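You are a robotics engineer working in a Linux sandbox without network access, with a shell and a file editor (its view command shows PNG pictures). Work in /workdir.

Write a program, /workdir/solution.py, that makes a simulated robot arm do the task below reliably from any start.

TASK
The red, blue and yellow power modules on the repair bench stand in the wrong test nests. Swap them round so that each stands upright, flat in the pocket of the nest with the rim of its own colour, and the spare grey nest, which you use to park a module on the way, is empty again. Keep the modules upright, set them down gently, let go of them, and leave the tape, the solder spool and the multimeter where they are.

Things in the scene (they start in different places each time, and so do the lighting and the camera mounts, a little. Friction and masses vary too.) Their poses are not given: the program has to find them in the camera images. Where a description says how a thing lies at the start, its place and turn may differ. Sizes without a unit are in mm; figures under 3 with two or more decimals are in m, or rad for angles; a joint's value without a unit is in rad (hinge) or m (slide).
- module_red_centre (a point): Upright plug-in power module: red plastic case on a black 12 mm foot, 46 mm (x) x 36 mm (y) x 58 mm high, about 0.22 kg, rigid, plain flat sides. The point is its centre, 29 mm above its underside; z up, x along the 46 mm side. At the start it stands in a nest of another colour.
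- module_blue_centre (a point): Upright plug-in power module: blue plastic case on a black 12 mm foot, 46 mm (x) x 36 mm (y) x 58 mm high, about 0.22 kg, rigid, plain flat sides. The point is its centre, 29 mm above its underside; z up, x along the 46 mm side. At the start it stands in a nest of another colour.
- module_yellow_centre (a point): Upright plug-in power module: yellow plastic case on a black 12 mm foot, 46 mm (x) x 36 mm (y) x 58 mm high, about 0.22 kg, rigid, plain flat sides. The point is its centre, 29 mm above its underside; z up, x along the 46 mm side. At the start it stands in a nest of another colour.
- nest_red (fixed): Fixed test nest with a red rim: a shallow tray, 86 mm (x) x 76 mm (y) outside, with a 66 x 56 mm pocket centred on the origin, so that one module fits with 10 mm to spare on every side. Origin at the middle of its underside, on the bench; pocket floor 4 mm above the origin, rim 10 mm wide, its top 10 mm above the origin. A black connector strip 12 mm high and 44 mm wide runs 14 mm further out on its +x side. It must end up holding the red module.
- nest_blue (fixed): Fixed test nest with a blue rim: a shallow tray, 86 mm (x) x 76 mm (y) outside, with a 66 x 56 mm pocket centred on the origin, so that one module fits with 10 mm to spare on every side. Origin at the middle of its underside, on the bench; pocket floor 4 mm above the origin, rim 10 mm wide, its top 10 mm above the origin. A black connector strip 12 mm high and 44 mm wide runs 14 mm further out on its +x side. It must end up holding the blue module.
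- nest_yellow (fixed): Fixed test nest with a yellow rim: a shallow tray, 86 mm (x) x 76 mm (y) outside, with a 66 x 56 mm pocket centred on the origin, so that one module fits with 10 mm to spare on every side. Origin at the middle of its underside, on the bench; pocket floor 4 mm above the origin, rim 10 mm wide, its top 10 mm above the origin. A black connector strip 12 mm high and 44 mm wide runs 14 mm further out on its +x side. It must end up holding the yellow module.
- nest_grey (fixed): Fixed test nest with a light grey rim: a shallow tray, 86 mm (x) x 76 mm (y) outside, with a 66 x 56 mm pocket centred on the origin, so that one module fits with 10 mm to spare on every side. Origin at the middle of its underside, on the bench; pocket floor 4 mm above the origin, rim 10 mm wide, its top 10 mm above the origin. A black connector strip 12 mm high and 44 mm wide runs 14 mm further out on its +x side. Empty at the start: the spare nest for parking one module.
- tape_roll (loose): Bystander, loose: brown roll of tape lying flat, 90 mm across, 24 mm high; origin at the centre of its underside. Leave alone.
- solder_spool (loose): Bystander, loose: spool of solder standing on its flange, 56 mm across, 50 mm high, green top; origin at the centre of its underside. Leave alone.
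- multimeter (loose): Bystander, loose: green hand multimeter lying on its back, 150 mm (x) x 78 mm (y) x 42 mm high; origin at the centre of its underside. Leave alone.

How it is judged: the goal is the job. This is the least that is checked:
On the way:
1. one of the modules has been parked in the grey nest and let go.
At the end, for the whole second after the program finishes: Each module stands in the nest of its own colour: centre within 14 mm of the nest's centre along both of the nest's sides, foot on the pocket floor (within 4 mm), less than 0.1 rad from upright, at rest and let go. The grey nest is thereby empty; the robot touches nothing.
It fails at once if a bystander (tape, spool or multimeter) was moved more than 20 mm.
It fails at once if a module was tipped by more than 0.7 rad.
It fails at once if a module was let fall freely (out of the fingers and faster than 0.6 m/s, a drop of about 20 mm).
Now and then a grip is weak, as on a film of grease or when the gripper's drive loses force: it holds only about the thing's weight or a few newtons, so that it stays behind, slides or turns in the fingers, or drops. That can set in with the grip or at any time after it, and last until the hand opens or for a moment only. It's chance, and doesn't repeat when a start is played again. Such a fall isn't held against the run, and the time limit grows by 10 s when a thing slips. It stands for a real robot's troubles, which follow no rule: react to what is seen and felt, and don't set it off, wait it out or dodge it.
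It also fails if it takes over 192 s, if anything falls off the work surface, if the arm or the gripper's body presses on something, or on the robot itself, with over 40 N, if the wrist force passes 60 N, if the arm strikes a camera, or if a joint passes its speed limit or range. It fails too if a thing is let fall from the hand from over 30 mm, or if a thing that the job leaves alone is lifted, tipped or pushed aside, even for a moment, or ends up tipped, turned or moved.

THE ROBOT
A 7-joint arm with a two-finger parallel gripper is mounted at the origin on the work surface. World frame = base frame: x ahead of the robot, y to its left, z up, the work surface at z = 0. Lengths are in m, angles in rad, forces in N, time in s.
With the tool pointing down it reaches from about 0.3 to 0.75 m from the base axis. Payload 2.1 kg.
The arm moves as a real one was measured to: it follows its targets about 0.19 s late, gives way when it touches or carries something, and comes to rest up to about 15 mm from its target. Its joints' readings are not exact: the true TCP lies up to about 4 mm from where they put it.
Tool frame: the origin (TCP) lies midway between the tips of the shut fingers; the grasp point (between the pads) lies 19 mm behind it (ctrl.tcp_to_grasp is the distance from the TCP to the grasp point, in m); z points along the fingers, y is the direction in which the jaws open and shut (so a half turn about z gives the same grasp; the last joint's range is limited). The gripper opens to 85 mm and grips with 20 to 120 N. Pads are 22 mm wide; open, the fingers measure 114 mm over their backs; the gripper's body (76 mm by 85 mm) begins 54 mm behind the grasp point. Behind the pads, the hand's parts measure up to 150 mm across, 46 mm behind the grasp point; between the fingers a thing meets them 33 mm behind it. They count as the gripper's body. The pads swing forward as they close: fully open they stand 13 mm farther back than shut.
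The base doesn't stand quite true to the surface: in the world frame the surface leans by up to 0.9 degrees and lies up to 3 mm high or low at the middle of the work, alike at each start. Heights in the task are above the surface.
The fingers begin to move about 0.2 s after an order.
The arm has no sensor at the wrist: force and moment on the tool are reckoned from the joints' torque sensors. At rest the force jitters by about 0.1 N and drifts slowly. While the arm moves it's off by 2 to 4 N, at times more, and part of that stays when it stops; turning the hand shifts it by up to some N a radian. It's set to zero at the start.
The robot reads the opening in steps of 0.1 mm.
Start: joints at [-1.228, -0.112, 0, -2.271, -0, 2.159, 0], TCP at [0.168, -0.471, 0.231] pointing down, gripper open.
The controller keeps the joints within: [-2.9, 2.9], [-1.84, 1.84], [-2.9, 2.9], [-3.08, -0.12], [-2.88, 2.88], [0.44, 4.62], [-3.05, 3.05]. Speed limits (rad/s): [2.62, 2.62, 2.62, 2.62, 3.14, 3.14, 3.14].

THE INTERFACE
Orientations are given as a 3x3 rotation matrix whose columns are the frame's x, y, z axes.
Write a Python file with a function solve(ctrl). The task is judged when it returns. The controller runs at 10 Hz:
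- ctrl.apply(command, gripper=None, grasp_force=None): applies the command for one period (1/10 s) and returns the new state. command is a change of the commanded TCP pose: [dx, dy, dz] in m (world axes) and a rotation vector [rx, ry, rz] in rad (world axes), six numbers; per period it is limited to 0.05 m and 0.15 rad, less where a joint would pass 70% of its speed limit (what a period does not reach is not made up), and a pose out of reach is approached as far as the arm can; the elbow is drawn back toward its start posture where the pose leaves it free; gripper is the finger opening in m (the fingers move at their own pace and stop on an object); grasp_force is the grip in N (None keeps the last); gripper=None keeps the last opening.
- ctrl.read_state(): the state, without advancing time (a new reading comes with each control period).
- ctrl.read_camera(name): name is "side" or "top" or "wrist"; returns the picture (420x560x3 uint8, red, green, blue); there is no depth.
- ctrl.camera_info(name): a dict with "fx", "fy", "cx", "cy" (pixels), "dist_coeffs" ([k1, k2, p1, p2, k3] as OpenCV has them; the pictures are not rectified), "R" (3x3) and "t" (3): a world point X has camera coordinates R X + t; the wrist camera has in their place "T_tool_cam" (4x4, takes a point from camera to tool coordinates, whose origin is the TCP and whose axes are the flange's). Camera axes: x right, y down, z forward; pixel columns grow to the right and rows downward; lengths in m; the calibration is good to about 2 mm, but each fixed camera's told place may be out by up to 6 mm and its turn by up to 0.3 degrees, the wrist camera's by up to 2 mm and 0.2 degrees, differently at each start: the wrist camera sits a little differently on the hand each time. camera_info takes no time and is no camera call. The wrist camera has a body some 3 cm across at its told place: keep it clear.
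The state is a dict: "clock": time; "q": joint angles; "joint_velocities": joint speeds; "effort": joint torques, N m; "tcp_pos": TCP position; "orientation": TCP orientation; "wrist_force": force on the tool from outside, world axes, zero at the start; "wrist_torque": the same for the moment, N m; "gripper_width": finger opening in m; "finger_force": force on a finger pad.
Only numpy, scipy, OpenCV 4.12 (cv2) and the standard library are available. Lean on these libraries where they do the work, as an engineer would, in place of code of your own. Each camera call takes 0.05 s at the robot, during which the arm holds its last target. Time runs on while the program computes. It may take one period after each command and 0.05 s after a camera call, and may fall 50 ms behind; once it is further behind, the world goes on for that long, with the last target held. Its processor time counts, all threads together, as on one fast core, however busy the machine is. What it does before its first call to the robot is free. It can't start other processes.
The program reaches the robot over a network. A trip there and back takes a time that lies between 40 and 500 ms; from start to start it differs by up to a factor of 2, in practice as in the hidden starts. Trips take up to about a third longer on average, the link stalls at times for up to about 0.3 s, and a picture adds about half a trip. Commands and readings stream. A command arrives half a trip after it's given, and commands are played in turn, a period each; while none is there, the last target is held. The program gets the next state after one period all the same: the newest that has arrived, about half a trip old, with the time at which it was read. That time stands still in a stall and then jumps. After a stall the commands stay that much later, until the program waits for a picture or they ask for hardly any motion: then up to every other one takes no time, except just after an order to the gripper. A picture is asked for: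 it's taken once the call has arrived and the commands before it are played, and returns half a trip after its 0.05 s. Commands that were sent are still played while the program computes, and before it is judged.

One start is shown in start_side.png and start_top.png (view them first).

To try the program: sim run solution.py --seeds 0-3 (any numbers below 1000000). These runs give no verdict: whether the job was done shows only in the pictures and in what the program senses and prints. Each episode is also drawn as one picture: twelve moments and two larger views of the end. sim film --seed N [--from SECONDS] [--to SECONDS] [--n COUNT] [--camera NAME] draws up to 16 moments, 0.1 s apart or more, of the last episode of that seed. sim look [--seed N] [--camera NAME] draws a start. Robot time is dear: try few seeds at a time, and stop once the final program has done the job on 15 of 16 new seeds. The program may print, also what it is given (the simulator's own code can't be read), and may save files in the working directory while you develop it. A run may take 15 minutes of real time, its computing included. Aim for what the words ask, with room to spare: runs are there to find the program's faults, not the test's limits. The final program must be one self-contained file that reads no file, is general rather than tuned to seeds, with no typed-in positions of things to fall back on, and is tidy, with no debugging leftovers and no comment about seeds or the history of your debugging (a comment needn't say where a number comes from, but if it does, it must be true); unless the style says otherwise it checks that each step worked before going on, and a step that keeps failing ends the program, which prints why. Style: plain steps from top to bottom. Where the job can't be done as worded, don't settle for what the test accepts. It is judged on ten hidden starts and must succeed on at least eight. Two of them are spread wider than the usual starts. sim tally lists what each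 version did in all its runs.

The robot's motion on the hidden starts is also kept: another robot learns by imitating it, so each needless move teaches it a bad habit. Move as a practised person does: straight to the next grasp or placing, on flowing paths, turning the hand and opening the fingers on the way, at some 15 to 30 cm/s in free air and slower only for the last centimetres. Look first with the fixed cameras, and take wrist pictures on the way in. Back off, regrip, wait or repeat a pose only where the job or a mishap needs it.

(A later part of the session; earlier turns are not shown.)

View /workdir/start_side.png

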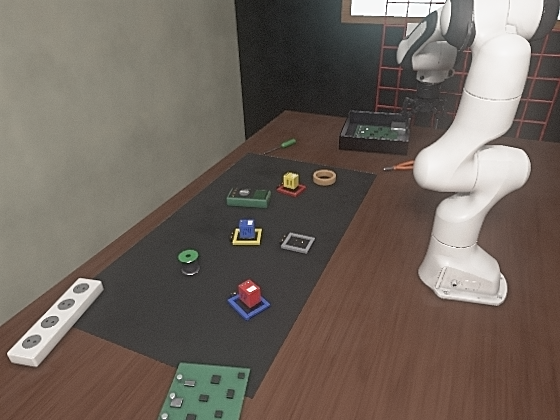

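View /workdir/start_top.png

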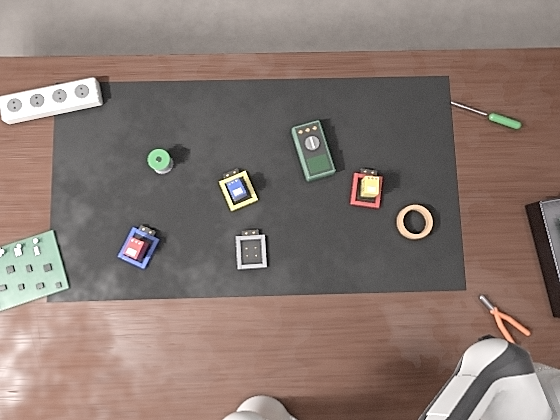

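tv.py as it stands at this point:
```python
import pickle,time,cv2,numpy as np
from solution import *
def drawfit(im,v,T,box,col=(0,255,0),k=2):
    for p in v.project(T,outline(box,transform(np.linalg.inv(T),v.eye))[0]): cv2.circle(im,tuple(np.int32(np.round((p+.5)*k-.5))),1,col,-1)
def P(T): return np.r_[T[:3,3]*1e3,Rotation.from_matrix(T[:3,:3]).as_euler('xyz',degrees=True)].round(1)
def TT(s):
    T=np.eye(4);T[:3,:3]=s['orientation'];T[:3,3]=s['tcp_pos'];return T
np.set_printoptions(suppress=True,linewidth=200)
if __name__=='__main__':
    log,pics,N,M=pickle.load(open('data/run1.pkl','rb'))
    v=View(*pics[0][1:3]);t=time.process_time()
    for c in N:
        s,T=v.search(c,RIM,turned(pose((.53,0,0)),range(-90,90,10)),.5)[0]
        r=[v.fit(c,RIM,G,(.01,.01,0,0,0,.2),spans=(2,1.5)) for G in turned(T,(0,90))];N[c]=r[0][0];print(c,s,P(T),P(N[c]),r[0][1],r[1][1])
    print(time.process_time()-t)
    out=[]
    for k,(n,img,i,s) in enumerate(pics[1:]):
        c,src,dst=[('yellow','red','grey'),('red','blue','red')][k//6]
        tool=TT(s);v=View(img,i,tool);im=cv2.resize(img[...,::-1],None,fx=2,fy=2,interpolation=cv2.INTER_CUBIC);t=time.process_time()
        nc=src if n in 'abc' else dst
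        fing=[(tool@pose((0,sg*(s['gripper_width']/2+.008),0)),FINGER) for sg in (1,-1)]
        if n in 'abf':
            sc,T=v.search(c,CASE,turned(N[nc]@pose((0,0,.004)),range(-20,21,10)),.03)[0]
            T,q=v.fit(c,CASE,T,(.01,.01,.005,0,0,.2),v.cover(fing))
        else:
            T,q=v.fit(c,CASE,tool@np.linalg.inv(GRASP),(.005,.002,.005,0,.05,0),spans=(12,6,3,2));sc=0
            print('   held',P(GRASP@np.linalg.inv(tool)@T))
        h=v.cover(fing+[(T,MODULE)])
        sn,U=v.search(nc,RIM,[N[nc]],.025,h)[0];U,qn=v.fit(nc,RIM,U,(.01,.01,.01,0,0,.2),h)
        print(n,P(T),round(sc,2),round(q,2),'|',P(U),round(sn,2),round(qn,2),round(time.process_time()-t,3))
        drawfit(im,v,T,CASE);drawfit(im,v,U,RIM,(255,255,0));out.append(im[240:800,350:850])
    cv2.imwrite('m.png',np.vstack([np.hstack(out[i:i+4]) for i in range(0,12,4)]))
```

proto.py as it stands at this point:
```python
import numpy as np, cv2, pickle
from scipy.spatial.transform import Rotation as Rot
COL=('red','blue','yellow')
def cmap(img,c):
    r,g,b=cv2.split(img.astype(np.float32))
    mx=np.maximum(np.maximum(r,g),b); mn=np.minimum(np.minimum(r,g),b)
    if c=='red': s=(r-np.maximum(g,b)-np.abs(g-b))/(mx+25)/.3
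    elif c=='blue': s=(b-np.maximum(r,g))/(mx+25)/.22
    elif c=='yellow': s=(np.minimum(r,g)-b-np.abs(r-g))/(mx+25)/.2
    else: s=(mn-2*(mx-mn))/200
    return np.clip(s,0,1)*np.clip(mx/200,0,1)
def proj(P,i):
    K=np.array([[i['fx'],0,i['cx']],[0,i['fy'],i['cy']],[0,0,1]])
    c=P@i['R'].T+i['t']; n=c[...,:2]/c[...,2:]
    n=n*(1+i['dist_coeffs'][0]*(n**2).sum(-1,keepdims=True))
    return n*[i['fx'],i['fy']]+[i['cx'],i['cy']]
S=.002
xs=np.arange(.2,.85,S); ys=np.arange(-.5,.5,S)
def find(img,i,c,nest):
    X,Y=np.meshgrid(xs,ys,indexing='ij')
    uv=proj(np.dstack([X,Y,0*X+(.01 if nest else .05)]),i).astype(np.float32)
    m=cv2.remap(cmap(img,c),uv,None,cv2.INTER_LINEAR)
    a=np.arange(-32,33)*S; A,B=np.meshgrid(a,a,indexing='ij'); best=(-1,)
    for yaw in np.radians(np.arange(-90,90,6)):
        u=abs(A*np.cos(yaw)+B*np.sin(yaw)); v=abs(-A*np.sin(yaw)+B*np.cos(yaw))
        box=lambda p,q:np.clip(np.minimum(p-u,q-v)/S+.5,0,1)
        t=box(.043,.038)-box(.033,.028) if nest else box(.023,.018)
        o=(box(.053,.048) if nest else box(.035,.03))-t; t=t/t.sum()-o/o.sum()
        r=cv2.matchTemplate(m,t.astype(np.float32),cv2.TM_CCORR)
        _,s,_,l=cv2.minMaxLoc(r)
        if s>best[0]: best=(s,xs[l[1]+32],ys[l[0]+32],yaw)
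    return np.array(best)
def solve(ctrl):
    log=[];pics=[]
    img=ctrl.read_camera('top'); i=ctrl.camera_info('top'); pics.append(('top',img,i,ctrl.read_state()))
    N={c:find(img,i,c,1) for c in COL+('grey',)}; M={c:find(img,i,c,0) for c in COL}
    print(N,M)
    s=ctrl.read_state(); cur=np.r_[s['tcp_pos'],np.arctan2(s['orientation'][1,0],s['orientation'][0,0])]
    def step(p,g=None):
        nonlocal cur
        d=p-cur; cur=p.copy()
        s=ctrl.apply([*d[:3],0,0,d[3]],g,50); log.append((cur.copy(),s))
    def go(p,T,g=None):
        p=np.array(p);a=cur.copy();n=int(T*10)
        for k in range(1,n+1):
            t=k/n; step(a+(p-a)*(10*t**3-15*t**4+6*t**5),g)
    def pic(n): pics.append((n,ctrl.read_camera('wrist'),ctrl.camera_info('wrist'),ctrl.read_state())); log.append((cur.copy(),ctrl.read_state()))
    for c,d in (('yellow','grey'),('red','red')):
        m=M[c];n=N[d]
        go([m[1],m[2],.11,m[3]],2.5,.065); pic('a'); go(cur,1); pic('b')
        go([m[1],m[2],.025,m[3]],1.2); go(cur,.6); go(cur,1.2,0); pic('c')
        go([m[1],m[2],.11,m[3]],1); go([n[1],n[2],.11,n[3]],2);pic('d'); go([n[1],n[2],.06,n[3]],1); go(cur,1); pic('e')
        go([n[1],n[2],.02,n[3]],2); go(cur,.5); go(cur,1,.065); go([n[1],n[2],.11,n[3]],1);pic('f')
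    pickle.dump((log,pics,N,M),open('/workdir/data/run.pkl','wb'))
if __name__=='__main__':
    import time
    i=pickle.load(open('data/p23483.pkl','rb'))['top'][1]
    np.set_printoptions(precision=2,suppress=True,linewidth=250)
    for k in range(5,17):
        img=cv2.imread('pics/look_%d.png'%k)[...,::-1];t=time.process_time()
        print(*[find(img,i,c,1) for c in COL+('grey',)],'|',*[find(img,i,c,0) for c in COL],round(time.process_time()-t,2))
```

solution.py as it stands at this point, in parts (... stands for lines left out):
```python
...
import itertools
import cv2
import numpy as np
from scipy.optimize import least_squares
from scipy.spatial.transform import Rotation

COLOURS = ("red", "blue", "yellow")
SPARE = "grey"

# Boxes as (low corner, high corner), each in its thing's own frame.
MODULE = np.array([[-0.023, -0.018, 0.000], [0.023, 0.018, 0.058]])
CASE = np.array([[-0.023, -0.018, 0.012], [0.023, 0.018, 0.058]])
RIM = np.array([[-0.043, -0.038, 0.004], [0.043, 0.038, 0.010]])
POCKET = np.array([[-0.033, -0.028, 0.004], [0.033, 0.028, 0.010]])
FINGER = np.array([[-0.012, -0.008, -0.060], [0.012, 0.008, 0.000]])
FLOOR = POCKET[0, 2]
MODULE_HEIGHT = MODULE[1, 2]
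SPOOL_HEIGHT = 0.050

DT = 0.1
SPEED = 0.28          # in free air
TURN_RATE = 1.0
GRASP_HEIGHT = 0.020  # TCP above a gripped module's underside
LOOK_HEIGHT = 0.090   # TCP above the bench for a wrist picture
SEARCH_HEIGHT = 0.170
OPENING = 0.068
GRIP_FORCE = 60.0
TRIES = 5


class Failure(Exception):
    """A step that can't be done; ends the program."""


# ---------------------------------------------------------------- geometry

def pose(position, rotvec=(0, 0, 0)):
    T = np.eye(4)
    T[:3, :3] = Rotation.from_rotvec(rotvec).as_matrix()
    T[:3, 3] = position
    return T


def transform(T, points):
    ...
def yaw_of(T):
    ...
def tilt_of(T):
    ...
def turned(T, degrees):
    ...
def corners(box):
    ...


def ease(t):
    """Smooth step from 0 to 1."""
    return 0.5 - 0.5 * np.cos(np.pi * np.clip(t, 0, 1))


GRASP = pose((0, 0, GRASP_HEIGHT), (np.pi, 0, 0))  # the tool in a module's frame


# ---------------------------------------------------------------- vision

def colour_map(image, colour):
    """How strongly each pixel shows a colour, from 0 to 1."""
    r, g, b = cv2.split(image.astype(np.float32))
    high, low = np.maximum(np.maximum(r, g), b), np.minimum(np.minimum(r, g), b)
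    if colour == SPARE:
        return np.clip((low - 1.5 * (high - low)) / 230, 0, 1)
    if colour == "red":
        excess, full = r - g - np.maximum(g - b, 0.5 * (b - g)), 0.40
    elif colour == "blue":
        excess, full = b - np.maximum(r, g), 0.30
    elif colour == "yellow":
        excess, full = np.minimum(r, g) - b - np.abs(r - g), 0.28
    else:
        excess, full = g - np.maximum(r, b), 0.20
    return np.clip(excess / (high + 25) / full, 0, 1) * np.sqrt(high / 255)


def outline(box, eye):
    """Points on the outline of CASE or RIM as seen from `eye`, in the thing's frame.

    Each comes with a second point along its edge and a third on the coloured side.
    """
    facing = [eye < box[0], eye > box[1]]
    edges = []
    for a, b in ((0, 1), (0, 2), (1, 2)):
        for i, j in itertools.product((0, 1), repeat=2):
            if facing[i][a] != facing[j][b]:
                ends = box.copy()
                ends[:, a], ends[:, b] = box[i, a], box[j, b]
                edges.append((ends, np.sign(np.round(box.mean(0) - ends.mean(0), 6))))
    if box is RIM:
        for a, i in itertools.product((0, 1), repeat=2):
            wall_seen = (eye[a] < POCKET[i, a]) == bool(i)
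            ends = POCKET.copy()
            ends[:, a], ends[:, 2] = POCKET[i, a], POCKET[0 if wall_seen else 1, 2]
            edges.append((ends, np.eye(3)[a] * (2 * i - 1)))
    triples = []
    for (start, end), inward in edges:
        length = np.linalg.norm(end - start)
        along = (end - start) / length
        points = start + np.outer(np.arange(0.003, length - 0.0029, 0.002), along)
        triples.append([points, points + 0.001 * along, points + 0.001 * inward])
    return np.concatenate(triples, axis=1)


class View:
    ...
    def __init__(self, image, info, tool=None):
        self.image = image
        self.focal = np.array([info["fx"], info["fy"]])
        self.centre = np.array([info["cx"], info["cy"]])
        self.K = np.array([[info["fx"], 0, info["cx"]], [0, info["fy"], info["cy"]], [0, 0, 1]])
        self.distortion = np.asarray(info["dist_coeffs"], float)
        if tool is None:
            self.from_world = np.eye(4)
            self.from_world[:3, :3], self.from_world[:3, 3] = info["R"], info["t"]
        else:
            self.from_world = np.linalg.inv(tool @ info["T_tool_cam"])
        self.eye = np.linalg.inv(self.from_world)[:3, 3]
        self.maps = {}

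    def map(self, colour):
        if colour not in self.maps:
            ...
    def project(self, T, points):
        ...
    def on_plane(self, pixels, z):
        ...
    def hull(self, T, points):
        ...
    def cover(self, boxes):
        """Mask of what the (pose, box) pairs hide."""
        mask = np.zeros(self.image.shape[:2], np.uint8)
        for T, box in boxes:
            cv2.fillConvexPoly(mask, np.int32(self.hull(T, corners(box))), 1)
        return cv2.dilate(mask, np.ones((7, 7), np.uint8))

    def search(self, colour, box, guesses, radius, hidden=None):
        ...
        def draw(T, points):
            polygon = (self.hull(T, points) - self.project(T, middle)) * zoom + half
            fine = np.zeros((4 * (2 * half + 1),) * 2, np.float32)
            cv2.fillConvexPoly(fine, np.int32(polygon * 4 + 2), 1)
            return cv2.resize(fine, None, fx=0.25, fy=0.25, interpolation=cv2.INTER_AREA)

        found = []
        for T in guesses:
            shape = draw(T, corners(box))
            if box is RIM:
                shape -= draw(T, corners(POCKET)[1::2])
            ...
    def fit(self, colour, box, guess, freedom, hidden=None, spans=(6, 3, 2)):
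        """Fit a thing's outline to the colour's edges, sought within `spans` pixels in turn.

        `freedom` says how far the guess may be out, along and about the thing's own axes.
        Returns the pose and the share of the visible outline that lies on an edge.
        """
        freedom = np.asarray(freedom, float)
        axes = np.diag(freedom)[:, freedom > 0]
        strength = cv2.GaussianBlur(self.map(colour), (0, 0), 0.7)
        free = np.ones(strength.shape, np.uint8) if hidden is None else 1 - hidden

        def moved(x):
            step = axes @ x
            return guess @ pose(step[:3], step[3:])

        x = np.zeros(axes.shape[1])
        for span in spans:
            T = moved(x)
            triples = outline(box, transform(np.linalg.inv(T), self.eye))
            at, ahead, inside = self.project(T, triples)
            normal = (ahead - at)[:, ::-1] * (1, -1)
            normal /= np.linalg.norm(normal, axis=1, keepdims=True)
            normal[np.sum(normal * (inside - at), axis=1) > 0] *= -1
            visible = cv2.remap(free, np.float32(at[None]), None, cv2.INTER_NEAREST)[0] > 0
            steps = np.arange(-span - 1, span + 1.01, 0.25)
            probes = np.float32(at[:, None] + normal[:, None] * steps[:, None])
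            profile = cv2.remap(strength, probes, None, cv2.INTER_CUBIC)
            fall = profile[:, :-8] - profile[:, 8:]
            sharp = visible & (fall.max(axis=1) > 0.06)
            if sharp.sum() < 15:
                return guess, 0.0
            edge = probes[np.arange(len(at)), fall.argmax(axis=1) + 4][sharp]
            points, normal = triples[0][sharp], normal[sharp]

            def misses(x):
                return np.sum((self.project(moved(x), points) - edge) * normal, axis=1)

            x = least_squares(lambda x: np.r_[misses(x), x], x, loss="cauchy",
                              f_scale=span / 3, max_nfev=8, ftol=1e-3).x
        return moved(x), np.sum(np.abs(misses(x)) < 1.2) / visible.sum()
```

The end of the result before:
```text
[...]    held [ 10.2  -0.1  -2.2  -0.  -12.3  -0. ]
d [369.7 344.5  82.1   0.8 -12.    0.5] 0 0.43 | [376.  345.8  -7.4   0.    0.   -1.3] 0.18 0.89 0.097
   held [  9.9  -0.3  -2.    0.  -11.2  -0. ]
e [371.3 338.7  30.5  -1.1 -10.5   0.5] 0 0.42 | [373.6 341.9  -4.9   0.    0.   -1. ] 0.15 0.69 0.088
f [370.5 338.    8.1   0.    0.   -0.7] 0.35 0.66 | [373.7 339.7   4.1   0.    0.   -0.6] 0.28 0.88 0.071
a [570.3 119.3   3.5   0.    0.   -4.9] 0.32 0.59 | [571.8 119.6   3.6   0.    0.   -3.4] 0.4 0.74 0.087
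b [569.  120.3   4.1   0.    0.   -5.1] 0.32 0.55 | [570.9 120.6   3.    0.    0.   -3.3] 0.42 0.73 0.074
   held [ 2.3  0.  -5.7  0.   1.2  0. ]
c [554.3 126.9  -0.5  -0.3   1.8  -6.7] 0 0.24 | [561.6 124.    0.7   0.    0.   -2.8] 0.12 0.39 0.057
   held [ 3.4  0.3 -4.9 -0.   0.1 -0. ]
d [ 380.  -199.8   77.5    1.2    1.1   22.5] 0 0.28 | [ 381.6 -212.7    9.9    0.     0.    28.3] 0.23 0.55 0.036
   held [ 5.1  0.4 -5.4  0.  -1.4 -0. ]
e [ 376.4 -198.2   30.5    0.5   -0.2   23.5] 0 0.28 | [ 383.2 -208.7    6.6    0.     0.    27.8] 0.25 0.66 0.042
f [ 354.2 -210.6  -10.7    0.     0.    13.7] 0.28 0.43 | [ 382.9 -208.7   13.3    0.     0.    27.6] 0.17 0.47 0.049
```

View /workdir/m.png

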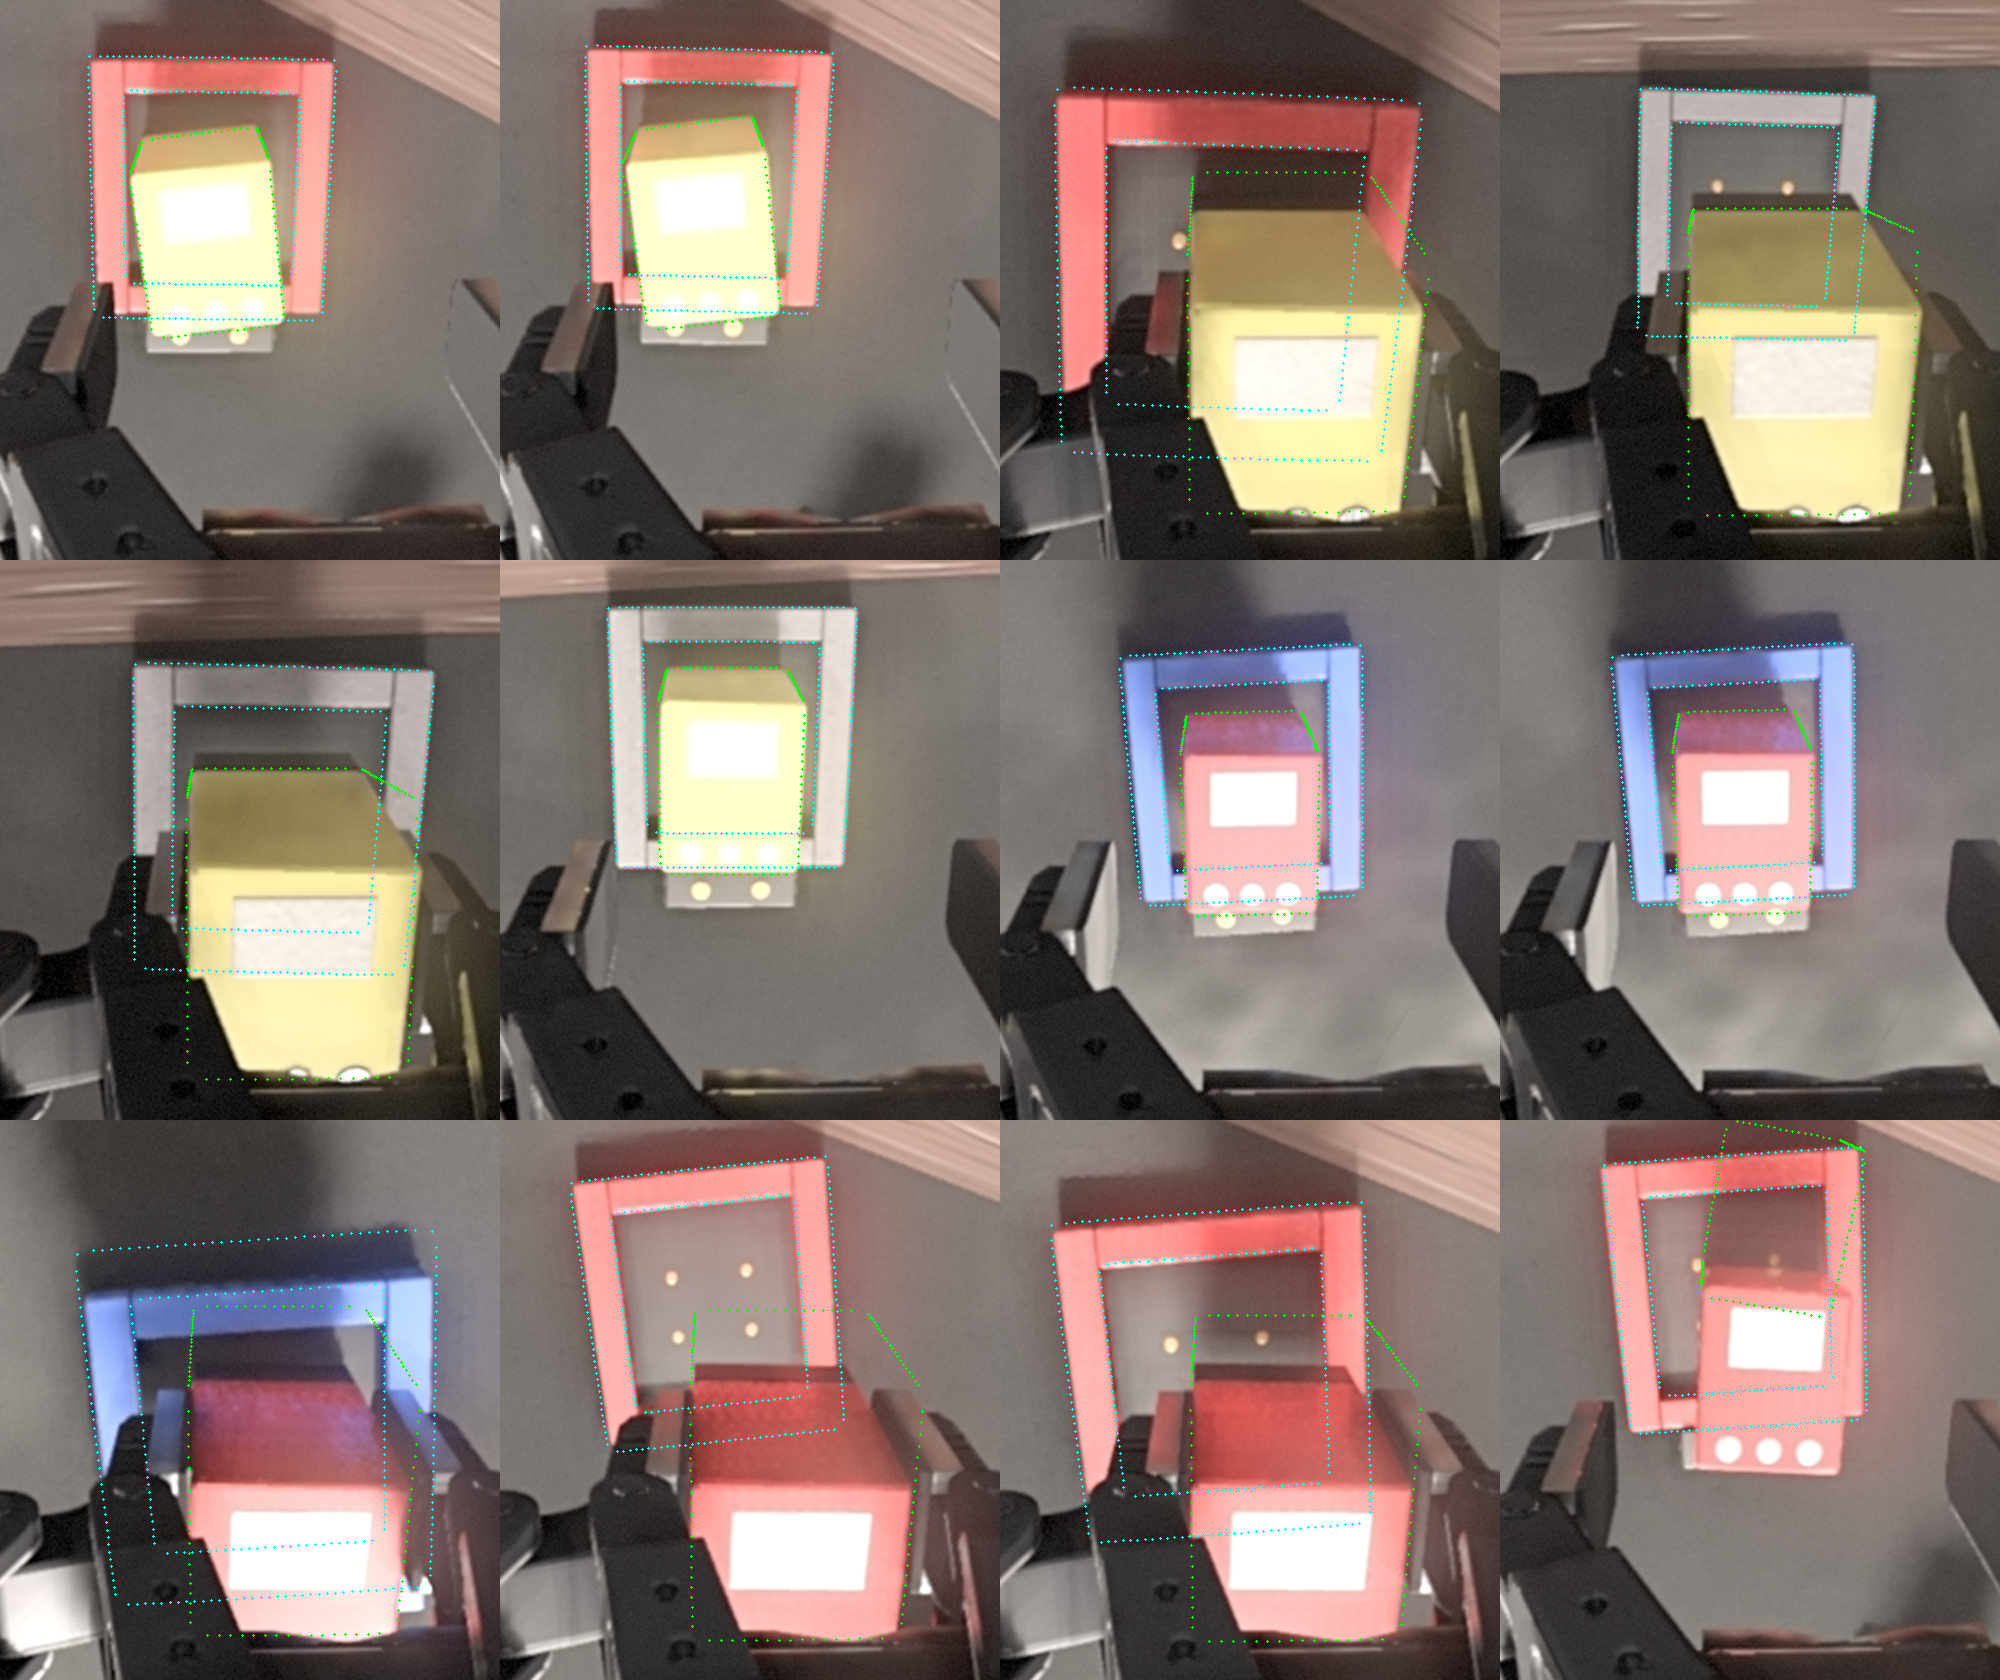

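```bash
cd /workdir; python3 - <<'E'
s=open('solution.py').read()
s=s.replace('''            sharp = visible & (fall.max(axis=1) > 0.06)
''','''            profile = cv2.remap(smooth, probes, None, cv2.INTER_CUBIC)
            change = np.linalg.norm(profile[:, :-8] - profile[:, 8:], axis=2)
            sharp = visible & (fall.max(axis=1) > 0.05)
''').replace("fall.argmax(axis=1) + 4]","np.argmax(change * np.clip(fall, 0, 0.12), axis=1) + 4]")
s=s.replace('''        free = np.ones(''','''        smooth = cv2.GaussianBlur(np.float32(self.image), (0, 0), 0.7)
        free = np.ones(''')
open('solution.py','w').write(s)
E
cat > tl.py <<'E'
from tv import *
log,pics,N,M=pickle.load(open('data/run1.pkl','rb'))
out=[];o2=[]
for k,c,g,nc,gn in ((2,'yellow',(.3851,-.2099,.0076,36),'red',(.3828,-.21,.004,27.5)),(6,'yellow',(.3705,.338,.008,0),'grey',(.3737,.3397,.004,0)),(8,'red',(.569,.1203,.004,-5),'blue',(.571,.1206,.003,-3.3))):
    n,img,i,s=pics[k];v=View(img,i,TT(s))
    T,q=v.fit(c,CASE,turned(pose(g[:3]),[g[3]])[0],(.01,.01,.01,0,0,.2));print(P(T),q)
    U,q=v.fit(nc,RIM,turned(pose(gn[:3]),[gn[3]])[0],(.01,.01,.01,0,0,.2),v.cover([(T,MODULE)]));print(P(U),q)
    a=np.arange(-300,301)*1e-4;X,Y=np.meshgrid(a,a,indexing='ij')
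    r=cv2.remap(img,np.float32(v.project(T,np.dstack([X,Y,0*X+.058]))),None,cv2.INTER_CUBIC);out.append(r[...,::-1])
    b=r[...,2].astype(float);px=np.gradient(b[:,250:350].mean(1));py=np.gradient(b[170:230].mean(0))
    print('label',a[100+px[100:350].argmax()],a[100+px[100:350].argmin()],a[150+py[150:450].argmax()],a[150+py[150:450].argmin()])
    r=cv2.remap(img,np.float32(v.project(U,np.dstack([2*X,2*Y,0*X+.01]))),None,cv2.INTER_CUBIC)[...,::-1].copy()
    for h,w in((215,190),(165,140)):cv2.rectangle(r,(300-w,300-h),(300+w,300+h),(0,255,0))
    o2.append(r)
cv2.imwrite('m.png',np.vstack([np.hstack(out),np.hstack(o2)]))
E
python3 tl.py
```

View /workdir/m.png

```text
[ 385.1 -209.8    6.     0.     0.    35.1] 0.7931034482758621
[ 383.6 -209.4    3.6    0.     0.    27.8] 0.9362745098039216
label -0.0175 -0.003 -0.0111 0.0115
[371.1 338.2   6.    0.    0.   -0.8] 0.9310344827586207
[373.7 339.7   4.1   0.    0.   -0.6] 0.8904109589041096
label -0.018500000000000003 -0.0038 -0.0111 0.0115
[569.7 120.6   2.    0.    0.   -5.3] 0.7844827586206896
[572.  120.9  -1.7   0.    0.   -3.2] 0.9223744292237442
label -0.0184 -0.0034000000000000002 -0.0109 0.0118
```

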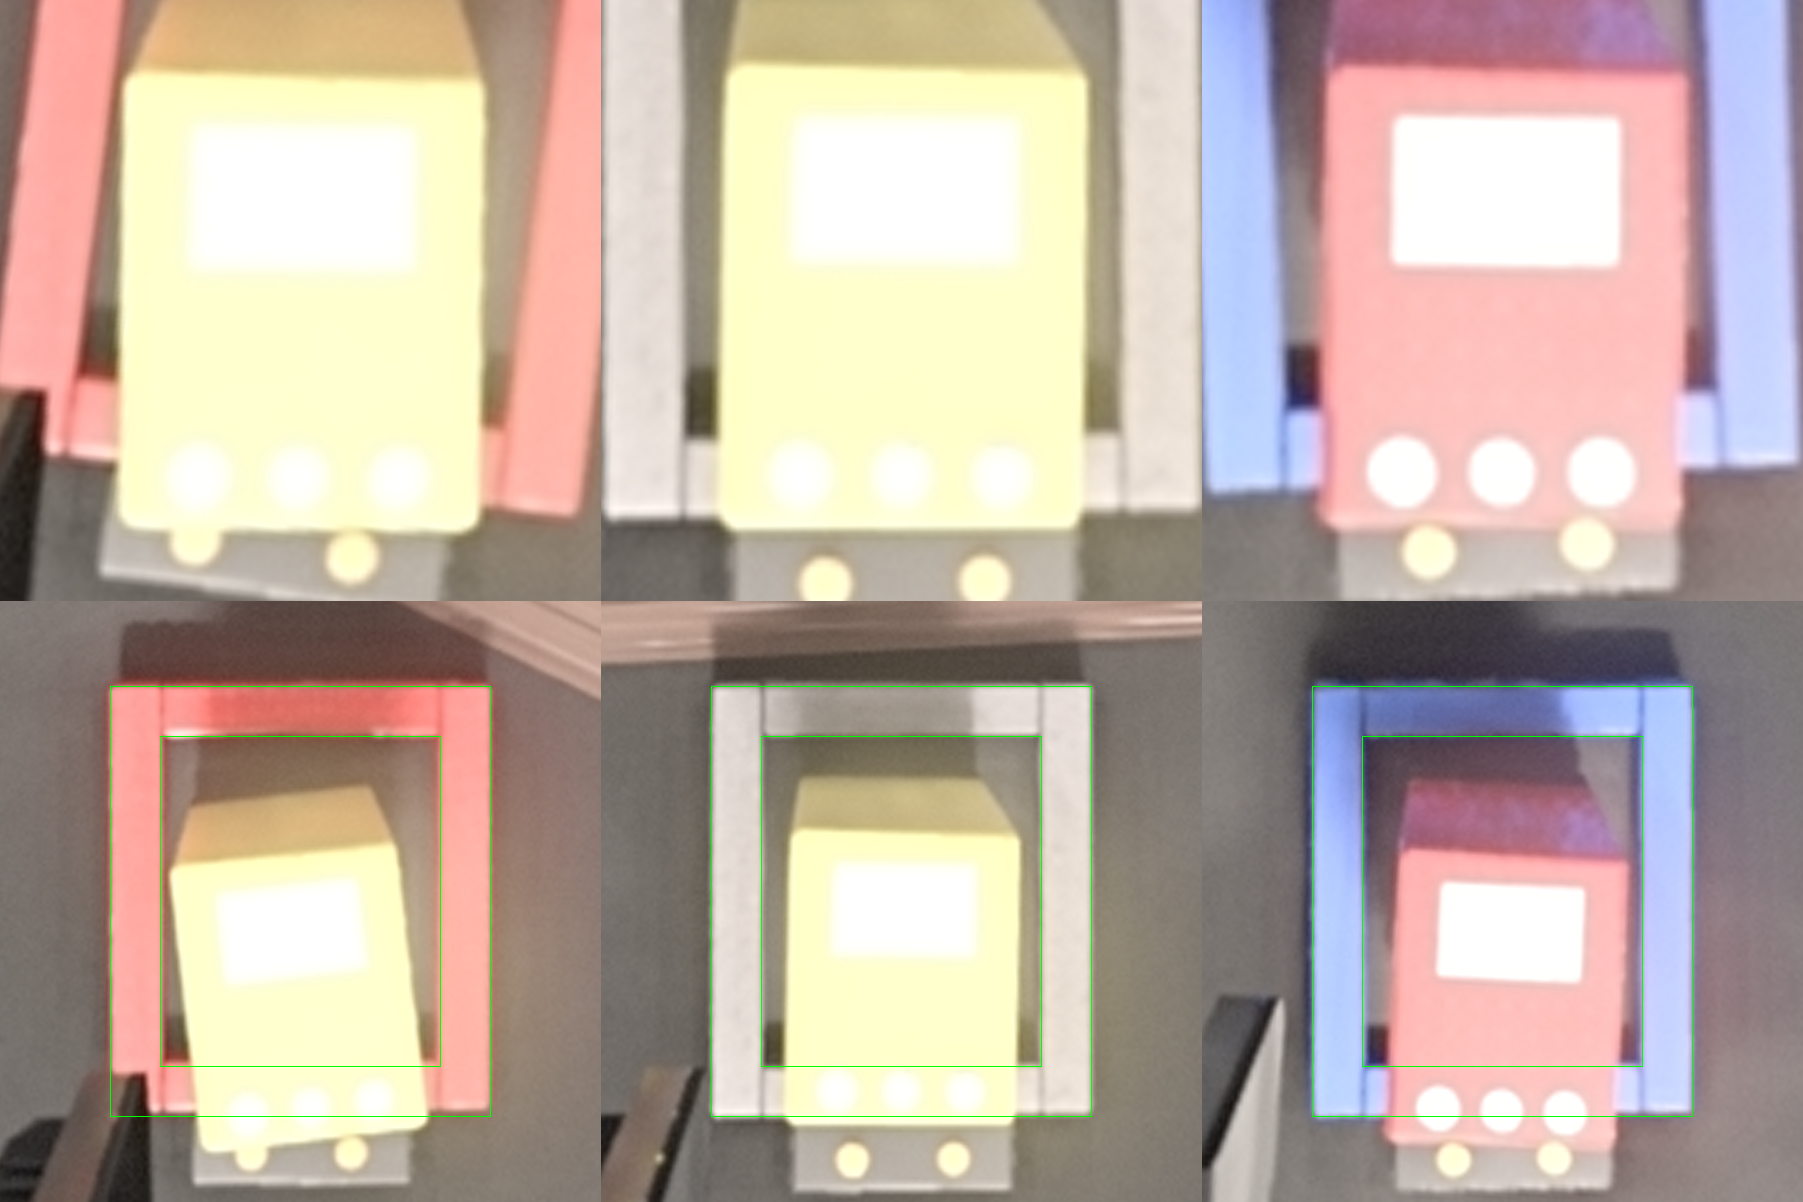

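```bash
cd /workdir; python3 - <<'E'
s=open('solution.py').read()
s=s.replace('''RIM = np.array([[-0.043''','''LABEL = np.array([[-0.018, -0.011, 0.058], [-0.004, 0.011, 0.058]])
RIM = np.array([[-0.043''')
s=s.replace('''MODULE_HEIGHT = MODULE[1, 2]
SPOOL_HEIGHT = 0.050
''','''PALM_ROW = 365        # the hand fills the wrist picture below this row
''')
s=s.replace('''SEARCH_HEIGHT = 0.170
''','''TRAVEL_HEIGHT = 0.115
CLEAR_HEIGHT = 0.070  # the fingertips are above a standing module
SEARCH_HEIGHT = 0.170
SAG = 0.006           # of the arm under a module
''')
a=s.index("    if box is RIM:\n        for a, i");b=s.index("    triples = []")
s=s[:a]+'''    hole = hole_in(box)
    if facing[1][2]:
        for a, i in itertools.product((0, 1), repeat=2):
            wall_seen = (eye[a] < hole[i, a]) == bool(i)
            ends = hole.copy()
            ends[:, a], ends[:, 2] = hole[i, a], hole[0 if wall_seen else 1, 2]
            edges.append((ends, np.eye(3)[a] * (2 * i - 1)))
'''+s[b:]
s=s.replace('''def outline(box''','''def hole_in(box):
    """The part of CASE or RIM that isn't coloured."""
    return POCKET if box is RIM else LABEL


def outline(box''')
s=s.replace('''            if box is RIM:
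                shape -= draw(T, corners(POCKET)[1::2])
''','''            if transform(np.linalg.inv(T), self.eye)[2] > box[1, 2]:
                shape -= draw(T, corners(hole_in(box))[1::2])
''')
s=s.replace('''    elif colour == "yellow":
''','''    else:
''').replace('''    else:
        excess, full = g - np.maximum(r, b), 0.20
''','')
s=s.replace('''        self.maps = {}
''','''        self.maps = {}
        self.blocked = np.zeros(image.shape[:2], np.uint8)
        self.blocked[PALM_ROW:] = tool is not None
''').replace('''mask = np.zeros(self.image.shape[:2], np.uint8)''','mask = self.blocked.copy()').replace("free = np.ones(strength.shape, np.uint8) if hidden is None else 1 - hidden","free = 1 - (self.blocked if hidden is None else hidden)")
s=s.replace('''ends the program."""
''','''ends the program."""


class Mishap(Exception):
    """A step that went wrong and can be tried again."""
''')
s+='''

def survey(view):
    """Find the nests and modules in the top picture, and which nest each module stands in."""
    middle = pose(view.on_plane(view.centre, 0.0)[0])
    nests, modules, stands_in = {}, {}, {}
    for colour in COLOURS + (SPARE,):
        score, nest = view.search(colour, RIM, turned(middle, range(-45, 45, 15)), 0.55)[0]
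        if score < 0.1:
            raise Failure(f"can't find the {colour} nest")
        nest = view.search(colour, RIM, turned(nest, (-5, 0, 5, 85, 90, 95)), 0.008)[0][1]
        nests[colour] = outward(view.fit(colour, RIM, nest, FLAT, spans=(2, 1.5))[0])
    for colour in COLOURS:
        found = {name: view.search(colour, CASE, turned(nests[name] @ SEAT, (-10, 0, 10)), 0.012)[0]
                 for name in COLOURS if name != colour}
        stands_in[colour] = max(found, key=lambda name: found[name][0])
        score, modules[colour] = found[stands_in[colour]]
        if score < 0.1:
            raise Failure(f"can't find the {colour} module")
    if set(stands_in.values()) != set(COLOURS):
        raise Failure("can't tell which module stands in which nest")
    return nests, modules, stands_in


def measure_nest(view, colour, guess, in_front):
    """A nest's pose from a wrist picture, or None if it isn't seen well."""
    hidden = view.cover(in_front)
    nest = view.search(colour, RIM, [guess], 0.03, hidden)[0][1]
    nest, quality = view.fit(colour, RIM, nest, UPRIGHT, hidden)
    return nest if quality > 0.5 else None


def measure_module(view, colour, guesses, radius, own_nest, freedom):
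    """A standing module's pose from a wrist picture, or None if it isn't seen well."""
    rim = view.cover([(own_nest, RIM)])
    pocket = np.zeros_like(rim)
    cv2.fillConvexPoly(pocket, np.int32(view.hull(own_nest, corners(POCKET)[1::2])), 1)
    rim[cv2.erode(pocket, np.ones((5, 5), np.uint8)) > 0] = 0
    found = view.search(colour, CASE, guesses, radius, rim)
    module, quality = best_fit(view, colour, [T for _, T in found[:6]], freedom, (6, 3, 2))
    return module if quality > 0.5 else None


def measure_held(view, colour, tool, held):
    """A gripped module's pose in the tool frame, or None; it may have slid or turned."""
    pads = pose((0, 0, -0.015))
    guesses = [tool @ pads @ pose((0, 0, slide), (0, turn, 0)) @ np.linalg.inv(pads) @ held
               for turn in (0, -0.2, 0.2, -0.4, 0.4) for slide in (0, 0.010, 0.020, 0.030)]
    module, quality = best_fit(view, colour, guesses, IN_FINGERS, (14, 7, 3, 2))
    return np.linalg.inv(tool) @ module if quality > 0.45 else None


def best_fit(view, colour, guesses, freedom, spans):
    """Fit a module from each guess in turn until one fit is convincing."""
    fits = []
    for guess in guesses:
        fits.append(view.fit(colour, CASE, guess, freedom, spans=spans))
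        if fits[-1][1] > 0.75:
            break
    return max(fits, key=lambda fit: fit[1])


# ---------------------------------------------------------------- motion

class Arm:
    """The robot, with the pose it was last told to take."""

    def __init__(self, ctrl):
        self.ctrl = ctrl
        self.state = ctrl.read_state()
        self.target = self.tool
        self.picture_times = []
        self.held = None       # a gripped module's pose in the tool frame
        self.last_held = None  # its pose in the world when it was last felt

    @property
    def tool(self):
        T = pose(self.state["tcp_pos"])
        T[:3, :3] = self.state["orientation"]
        return T

    @property
    def fingers(self):
        y = self.state["gripper_width"] / 2 + FINGER[1, 1]
        return [(self.tool @ pose((0, side * y, 0)), FINGER) for side in (-1, 1)]

    @property
    def lag(self):
        """Periods until a command shows in the readings: a trip plus the arm's own delay."""
        trip = max(0.0, np.median(self.picture_times) - 0.15) / 1.5
        return int(round(min(trip + 0.25, 0.9) / DT))

    def step(self, target=None, gripper=None):
        target = self.target if target is None else target
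        self.state = self.ctrl.apply(difference(self.target, target), gripper, GRIP_FORCE)
        self.target = target
        if self.held is not None:
            if self.state["gripper_width"] < 0.030:
                self.held = None
                raise Mishap("it slipped out of the fingers")
            self.last_held = self.tool @ self.held

    def look(self):
        before = self.state["clock"]
        image = self.ctrl.read_camera("wrist")
        self.state = self.ctrl.read_state()
        self.picture_times.append(self.state["clock"] - before)
        return View(image, self.ctrl.camera_info("wrist"), self.tool)

    def travel(self, goal, height, gripper=None):
        """Go up, across and down in one arc, to `height` over the goal."""
        start = self.target
        sag = 0.0 if self.held is None else SAG
        change = difference(start, goal) * (1, 1, 0, 1, 1, 1)
        run = max(np.linalg.norm(change[:2]) / SPEED, np.linalg.norm(change[3:]) / TURN_RATE, 0.01)
        ramp = min(0.5, 0.2 + run)
        z_start, z_end = start[2, 3], height + sag
        z_top = max(z_start, z_end, TRAVEL_HEIGHT + sag if run > 0.15 else 0.0)
        rise, fall = z_top - z_start, z_top - z_end
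        rise_time, fall_time = 0.3 + rise / 0.2, 0.5 + fall / 0.1

        t = np.arange(0, 10, 0.01)
        z = z_start + rise * ease(t / rise_time)
        leave = t[np.argmax(z >= CLEAR_HEIGHT)]
        progress = np.cumsum(ease((t - leave) / ramp) - ease((t - leave - run) / ramp))
        end = max(rise_time, leave + run + ramp) + (0.2 if fall > 0 else 0.0)
        z -= fall * ease(1 + (t - end) / min(fall_time, end))
        for k in range(10, int(end * 100) + 10, 10):
            target = shifted(start, change * progress[k] / progress[-1])
            target[2, 3] = z[k]
            self.step(target, gripper if k == 10 else None)

    def descent(self, goal, speed_at, gate, tolerance):
        """Come down onto the goal, steering out the arm's sideways offset.

        Waits at height `gate` while further off than `tolerance`. Yields the commanded
        height above the goal after each period; the caller ends the descent.
        """
        start, origin = self.target, self.tool[:3, 3]
        offset = origin - start[:3, 3]
        change = np.r_[goal[:2, 3] - origin[:2], 0, difference(start, goal)[3:]]
        ticks = max(3, np.linalg.norm(change[:2]) / 0.005, np.linalg.norm(change[3:]) / 0.06)
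        sent = [start[:2, 3]] * (self.lag + 1)
        height, speed, waited = origin[2] - goal[2, 3], 0.0, 0
        for tick in itertools.count(1):
            at = self.state["tcp_pos"][:2]
            played = np.mean(sent[-self.lag - 1:][:3], axis=0)
            offset[:2] += 0.4 * (at - played - offset[:2])
            speed = min(speed + 0.05, speed_at(height)) if tick > ticks - 4 else 0.0
            if height >= gate > height - speed * DT and np.linalg.norm(at - goal[:2, 3]) > tolerance:
                speed, waited = 0.0, waited + 1
                if waited > 40:
                    raise Failure("the arm doesn't settle over its target")
            height -= speed * DT
            target = shifted(start, change * ease(tick / ticks))
            target[:3, 3] = np.r_[origin[:2] + change[:2] * ease(tick / ticks), goal[2, 3] + height] - offset
            self.step(target)
            sent.append(target[:2, 3])
            yield height

    def grasp(self, module):
        """Reach down round a standing module and grip it."""
        goal = grasp_of(module)
        free = self.state["wrist_force"][2]
        for height in self.descent(goal, lambda h: min(0.15, 0.025 + 3 * h, h / DT), 0.002, 0.006):
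            if self.state["wrist_force"][2] - free > 12:
                raise Mishap("the fingers met something on the way down")
            if height < 0.0005:
                break
        self.step(gripper=0.0)
        readings = [self.state]
        for _ in range(25):
            self.step()
            if self.state["clock"] > readings[-1]["clock"] + 0.05:
                readings.append(self.state)
                width = self.state["gripper_width"]
                stopped = self.state["finger_force"] > 15 or abs(width - readings[-2]["gripper_width"]) < 0.0005
                if 0.032 < width < 0.040 and stopped:
                    self.held = np.linalg.inv(self.tool) @ module
                    self.held = squared(self.held)
                    return
                if width < 0.030:
                    break
        raise Mishap("the fingers didn't close on it")

    def set_down(self, seat):
        """Lower the gripped module onto the seat until it is felt to stand."""
        goal = placing_of(seat, self.held)
        readings = [self.state]
        for height in self.descent(goal, lambda h: np.clip(0.014 + 2 * h, 0.010, 0.11), 0.009, 0.004):
            if self.state["clock"] > readings[-1]["clock"] + 0.05:
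                free = np.median([s["wrist_force"][2] for s in readings[:10]])
                push = self.state["wrist_force"][2] - free
                sunk = readings[-1]["tcp_pos"][2] - self.state["tcp_pos"][2]
                readings.append(self.state)
                if push > 8 or (push > 2.0 and sunk < 0.0005 and len(readings) > self.lag + 2):
                    return
            if height < -0.020:
                raise Failure("the pocket floor isn't felt where it should be")

    def release(self):
        """Open the fingers and wait until they are off the module."""
        self.held = None
        self.step(gripper=OPENING)
        for _ in range(25):
            if self.state["gripper_width"] > 0.040:
                return
            self.step()
        raise Failure("the fingers don't open")


# ---------------------------------------------------------------- the job

def plan(start, nests, stands_in):
    """The four moves, as (module, from nest, to nest), in the order with the shortest path."""
    def moves(parked):
        result, free = [(parked, stands_in[parked], SPARE)], stands_in[parked]
        while free != parked:
            result.append((free, stands_in[free], free))
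            free = stands_in[free]
        return result + [(parked, SPARE, parked)]

    def length(sequence):
        stops = [start[:2]] + [nests[name][:2, 3] for move in sequence for name in move[1:]]
        return np.linalg.norm(np.diff(stops, axis=0), axis=1).sum()

    return min(map(moves, COLOURS), key=length)


def is_seated(module, nest):
    """Is the module upright on the pocket floor, with its foot clear of the rim?"""
    local = np.linalg.inv(nest @ SEAT) @ module
    foot = transform(local, corners(MODULE)[::2])
    return (np.all(np.abs(foot[:, :2]) < POCKET[1, :2] - 0.002)
            and abs(local[2, 3]) < 0.005 and tilt_of(local) < 0.08)


def approach(arm, colour, source, nests, modules):
    """Go over a module that stands in a nest and measure both."""
    arm.travel(grasp_of(modules[colour]), LOOK_HEIGHT, OPENING)
    view = arm.look()
    guesses = turned(modules[colour], (-12, 0, 12, 168, 180, 192))
    module = measure_module(view, colour, guesses, 0.03, nests[colour], UPRIGHT)
    if module is None:
        raise Mishap("it isn't seen where it stood")
    modules[colour] = module
    nest = measure_nest(view, source, nests[source], arm.fingers + [(module, MODULE)])
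    if nest is not None:
        nests[source] = nest


def find_again(arm, colour, near, nests, modules):
    """Look for a module where it was last known to be, from higher up if need be."""
    for height, radius in ((TRAVEL_HEIGHT, 0.07), (SEARCH_HEIGHT, 0.15)):
        arm.travel(grasp_of(modules[colour]), height, OPENING)
        view = arm.look()
        standing = pose((*modules[colour][:2, 3], nests[near][2, 3] + FLOOR / 2), (0, 0, yaw_of(modules[colour])))
        module = measure_module(view, colour, turned(standing, range(0, 360, 15)), radius, nests[colour], LEANING)
        if module is not None:
            modules[colour] = module
            return view
    raise Failure(f"the {colour} module isn't seen standing near where it was lost")


def carry(arm, colour, destination, nests):
    """Take the gripped module over a nest and measure both."""
    arm.travel(grasp_of(nests[destination]), LOOK_HEIGHT)
    view = arm.look()
    held = measure_held(view, colour, arm.tool, arm.held)
    if held is not None:
        arm.held = held
    nest = measure_nest(view, destination, nests[destination], arm.fingers + [(arm.tool @ arm.held, MODULE)])
    if nest is not None:
        nests[destination] = nest
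    return held is not None and nest is not None


def transfer(arm, colour, source, destination, nests, modules):
    """Move one module from nest to nest, picking it up again after a mishap."""
    for attempt in range(TRIES):
        try:
            arm.last_held = None
            if attempt == 0:
                approach(arm, colour, source, nests, modules)
            else:
                find_again(arm, colour, destination, nests, modules)
                if is_seated(modules[colour], nests[destination]):
                    return
            arm.grasp(modules[colour])
            seen = carry(arm, colour, destination, nests)
            arm.set_down(nests[destination] @ SEAT)
            arm.release()
            modules[colour] = arm.last_held
            if seen and is_seated(modules[colour], nests[destination]):
                return
            raise Mishap("it may not be seated")
        except Mishap as mishap:
            print(f"{colour} module: {mishap}")
            if arm.last_held is not None:
                modules[colour] = arm.last_held
    raise Failure(f"the {colour} module isn't in the {destination} nest after {TRIES} tries")


def solve(ctrl):
    cv2.setNumThreads(1)
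    try:
        top = View(ctrl.read_camera("top"), ctrl.camera_info("top"))
        nests, modules, stands_in = survey(top)
        arm = Arm(ctrl)
        for colour, source, destination in plan(arm.state["tcp_pos"], nests, stands_in):
            transfer(arm, colour, source, destination, nests, modules)
            print(f"{colour} module set in the {destination} nest")
        arm.travel(arm.target, TRAVEL_HEIGHT)
    except Failure as failure:
        print(f"stopped: {failure}")
'''
s=s.replace('''GRASP = pose((0, 0, GRASP_HEIGHT), (np.pi, 0, 0))  # the tool in a module's frame
''','''def difference(start, goal):
    """Shift and rotation vector, in world axes, from one pose to another."""
    turn = Rotation.from_matrix(goal[:3, :3] @ start[:3, :3].T).as_rotvec()
    return np.r_[goal[:3, 3] - start[:3, 3], turn]


def shifted(start, change):
    T = pose((0, 0, 0), change[3:]) @ start
    T[:3, 3] = start[:3, 3] + change[:3]
    return T


def outward(T):
    """The pose or its half turn, whichever has its x axis pointing away from the robot."""
    return T if T[0, 0] >= 0 else turned(T, [180])[0]


def grasp_of(module):
    """The tool's pose, pointing straight down, for gripping a module across its narrow side."""
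    position = transform(module, MODULE.mean(0)) + (0, 0, GRASP_HEIGHT - MODULE.mean(0)[2])
    return outward(pose(position, (0, 0, yaw_of(module))) @ DOWN)


def squared(held):
    """A module's pose in the tool frame once the jaws have centred and squared it."""
    y = np.array([0, np.sign(held[1, 1]), 0])
    z = held[:3, 2] * (1, 0, 1) / np.hypot(held[0, 2], held[2, 2])
    T = np.eye(4)
    T[:3, :3] = np.c_[np.cross(y, z), y, z]
    T[:3, 3] = held[:3, 3] * (1, 0, 1)
    return T


def placing_of(seat, held):
    """The tool's pose that stands the held module on the seat; it leans only if the module does."""
    goal = max((T @ np.linalg.inv(held) for T in turned(seat, (0, 180))), key=lambda T: T[:3, 0] @ seat[:3, 0])
    if tilt_of(goal) < 0.05:
        goal = pose((0, 0, 0), (0, 0, yaw_of(goal))) @ DOWN
        goal[:3, 3] = seat[:3, 3] - goal[:3, :3] @ held[:3, 3]
    return goal


DOWN = pose((0, 0, 0), (np.pi, 0, 0))
SEAT = pose((0, 0, FLOOR))  # a seated module in its nest's frame
''')
s=s.replace('''DT = 0.1
''','''# How far a guessed pose may be out, along and about the thing's x, y and z.
FLAT = (0.01, 0.01, 0, 0, 0, 0.2)
UPRIGHT = (0.01, 0.01, 0.01, 0, 0, 0.2)
LEANING = (0.01, 0.01, 0.01, 0.1, 0.1, 0.2)
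IN_FINGERS = (0.01, 0.002, 0.01, 0, 0.1, 0.005)

DT = 0.1
''')
open('solution.py','w').write(s)
E
cat > tail.py <<'E'

# ---- development recorder
import pickle as _pk, time as _tm
_solve=solve
def _P(T): return None if T is None else np.r_[T[:3,3]*1e3,Rotation.from_matrix(T[:3,:3]).as_euler('xyz',degrees=True)].round(1)
np.set_printoptions(suppress=True,linewidth=200)
class _C:
    def __init__(s,c): s.c=c;s.log=[];s.pics=[];s.fits=[];s.sum=np.zeros(3);s.ph=''
    def __getattr__(s,n): return getattr(s.c,n)
    def apply(s,d,g=None,f=None):
        if '_hook' in globals(): d,g,f=_hook(s,d,g,f)
        st=s.c.apply(d,g,f);s.sum=s.sum+d[:3];s.log.append((s.sum,st,g,s.ph));return st
    def read_camera(s,n):
        i=s.c.read_camera(n);s.pics.append((n,i,s.c.camera_info(n),s.c.read_state()));return i
def solve(ctrl):
    c=_C(ctrl);c.sum=ctrl.read_state()['tcp_pos'].copy();of=View.fit
    def fit(v,col,box,*a,**k):
        r=of(v,col,box,*a,**k);c.fits.append((len(c.pics)-1,col,box is RIM,r[0],r[1],a[0]));return r
    View.fit=fit
    def wrap(n):
        o=getattr(Arm,n)
        def w(a,*x,**k):
            c.ph=n;t=a.state['clock'];r=o(a,*x,**k)
            if n=='grasp':print('  grasp %.1f+%.1f lag %d'%(t,a.state['clock']-t,a.lag),_P(DOWN@a.held),'F %.0f'%a.state['finger_force'])
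            if n=='set_down':print('  down %.1f+%.1f held'%(t,a.state['clock']-t),_P(DOWN@a.held),'seat',_P(np.linalg.inv(x[0])@a.tool@a.held))
            return r
        setattr(Arm,n,w)
    for n in('grasp','set_down','travel','release'):wrap(n)
    try:_solve(c)
    finally:
        print('  t=%.1f q'%ctrl.read_state()['clock'],' '.join('%d%s%s%.0f'%(f[0],f[1][0],'N' if f[2] else 'M',f[4]*100) for f in c.fits))
        c.read_camera('wrist');c.read_camera('top');c.read_camera('side')
        n='/workdir/data/r%06d.pkl'%(abs(ctrl.camera_info('top')['t'][0])*1e7);print('  ',n)
        _pk.dump((c.log,c.pics,c.fits),open(n,'wb'))
E
cat > show.py <<'E'
import sys
from tv import *
log,pics,fits=pickle.load(open('data/r%s.pkl'%sys.argv[1],'rb'))
if len(sys.argv)>2:
    np.set_printoptions(precision=1)
    for c,s,g,ph in log:
        if float(sys.argv[2])<=s['clock']<=float(sys.argv[3]):print('%.2f'%s['clock'],ph,c*1e3,s['tcp_pos']*1e3,s['wrist_force'],'%.1f %.0f'%(s['gripper_width']*1e3,s['finger_force']),g if g is not None else '')
out=[]
for k,(n,img,i,s) in enumerate(pics):
    if n!='wrist':continue
    v=View(img,i,TT(s));im=img[...,::-1].copy()
    for rim in (0,1):
        f=[f for f in fits if f[0]==k and f[2]==rim]
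        if f:
            f=max(f,key=lambda f:f[4]);b=RIM if rim else CASE
            for p in v.project(f[3],outline(b,transform(np.linalg.inv(f[3]),v.eye))[0]):cv2.circle(im,tuple(np.int32(np.round(p))),0,(0,255,0))
    im=im[:,80:480].copy();cv2.putText(im,'%d t=%.1f'%(k,s['clock']),(5,20),0,.6,(255,255,255));out.append(im)
while len(out)%5:out.append(0*out[0])
cv2.imwrite('m.png',np.vstack([np.hstack(out[i:i+5]) for i in range(0,len(out),5)]))
E
cat > ts.py <<'E'
from tv import *
import glob
i=pickle.load(open('data/p23483.pkl','rb'))['top'][1];cv2.setNumThreads(1)
for k in range(5,17):
    img=cv2.imread('pics/look_%d.png'%k)[...,::-1];t=time.process_time()
    N,M,S=survey(View(img,i));print([int(np.degrees(yaw_of(n))) for n in N.values()],list(S.values()),round(time.process_time()-t,2))
E
OPENBLAS_NUM_THREADS=1 python3 ts.py
```

```text
[-26, -20, -3, -9] ['blue', 'yellow', 'red'] 0.24
[-12, -26, -15, 19] ['blue', 'yellow', 'red'] 0.31
[-8, -11, 17, 14] ['blue', 'yellow', 'red'] 0.32
[-18, 15, -14, 0] ['blue', 'yellow', 'red'] 0.31
[14, -9, -17, -6] ['blue', 'yellow', 'red'] 0.34
[16, 24, -24, 16] ['blue', 'yellow', 'red'] 0.29
[-22, 16, -12, 22] ['blue', 'yellow', 'red'] 0.29
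[-28, -21, 0, 15] ['blue', 'yellow', 'red'] 0.27
[-20, -23, 1, -4] ['blue', 'yellow', 'red'] 0.26
[-14, -29, 18, -5] ['blue', 'yellow', 'red'] 0.3
[18, 10, -27, -1] ['blue', 'yellow', 'red'] 0.33
[-28, -10, 19, 20] ['blue', 'yellow', 'red'] 0.28
```

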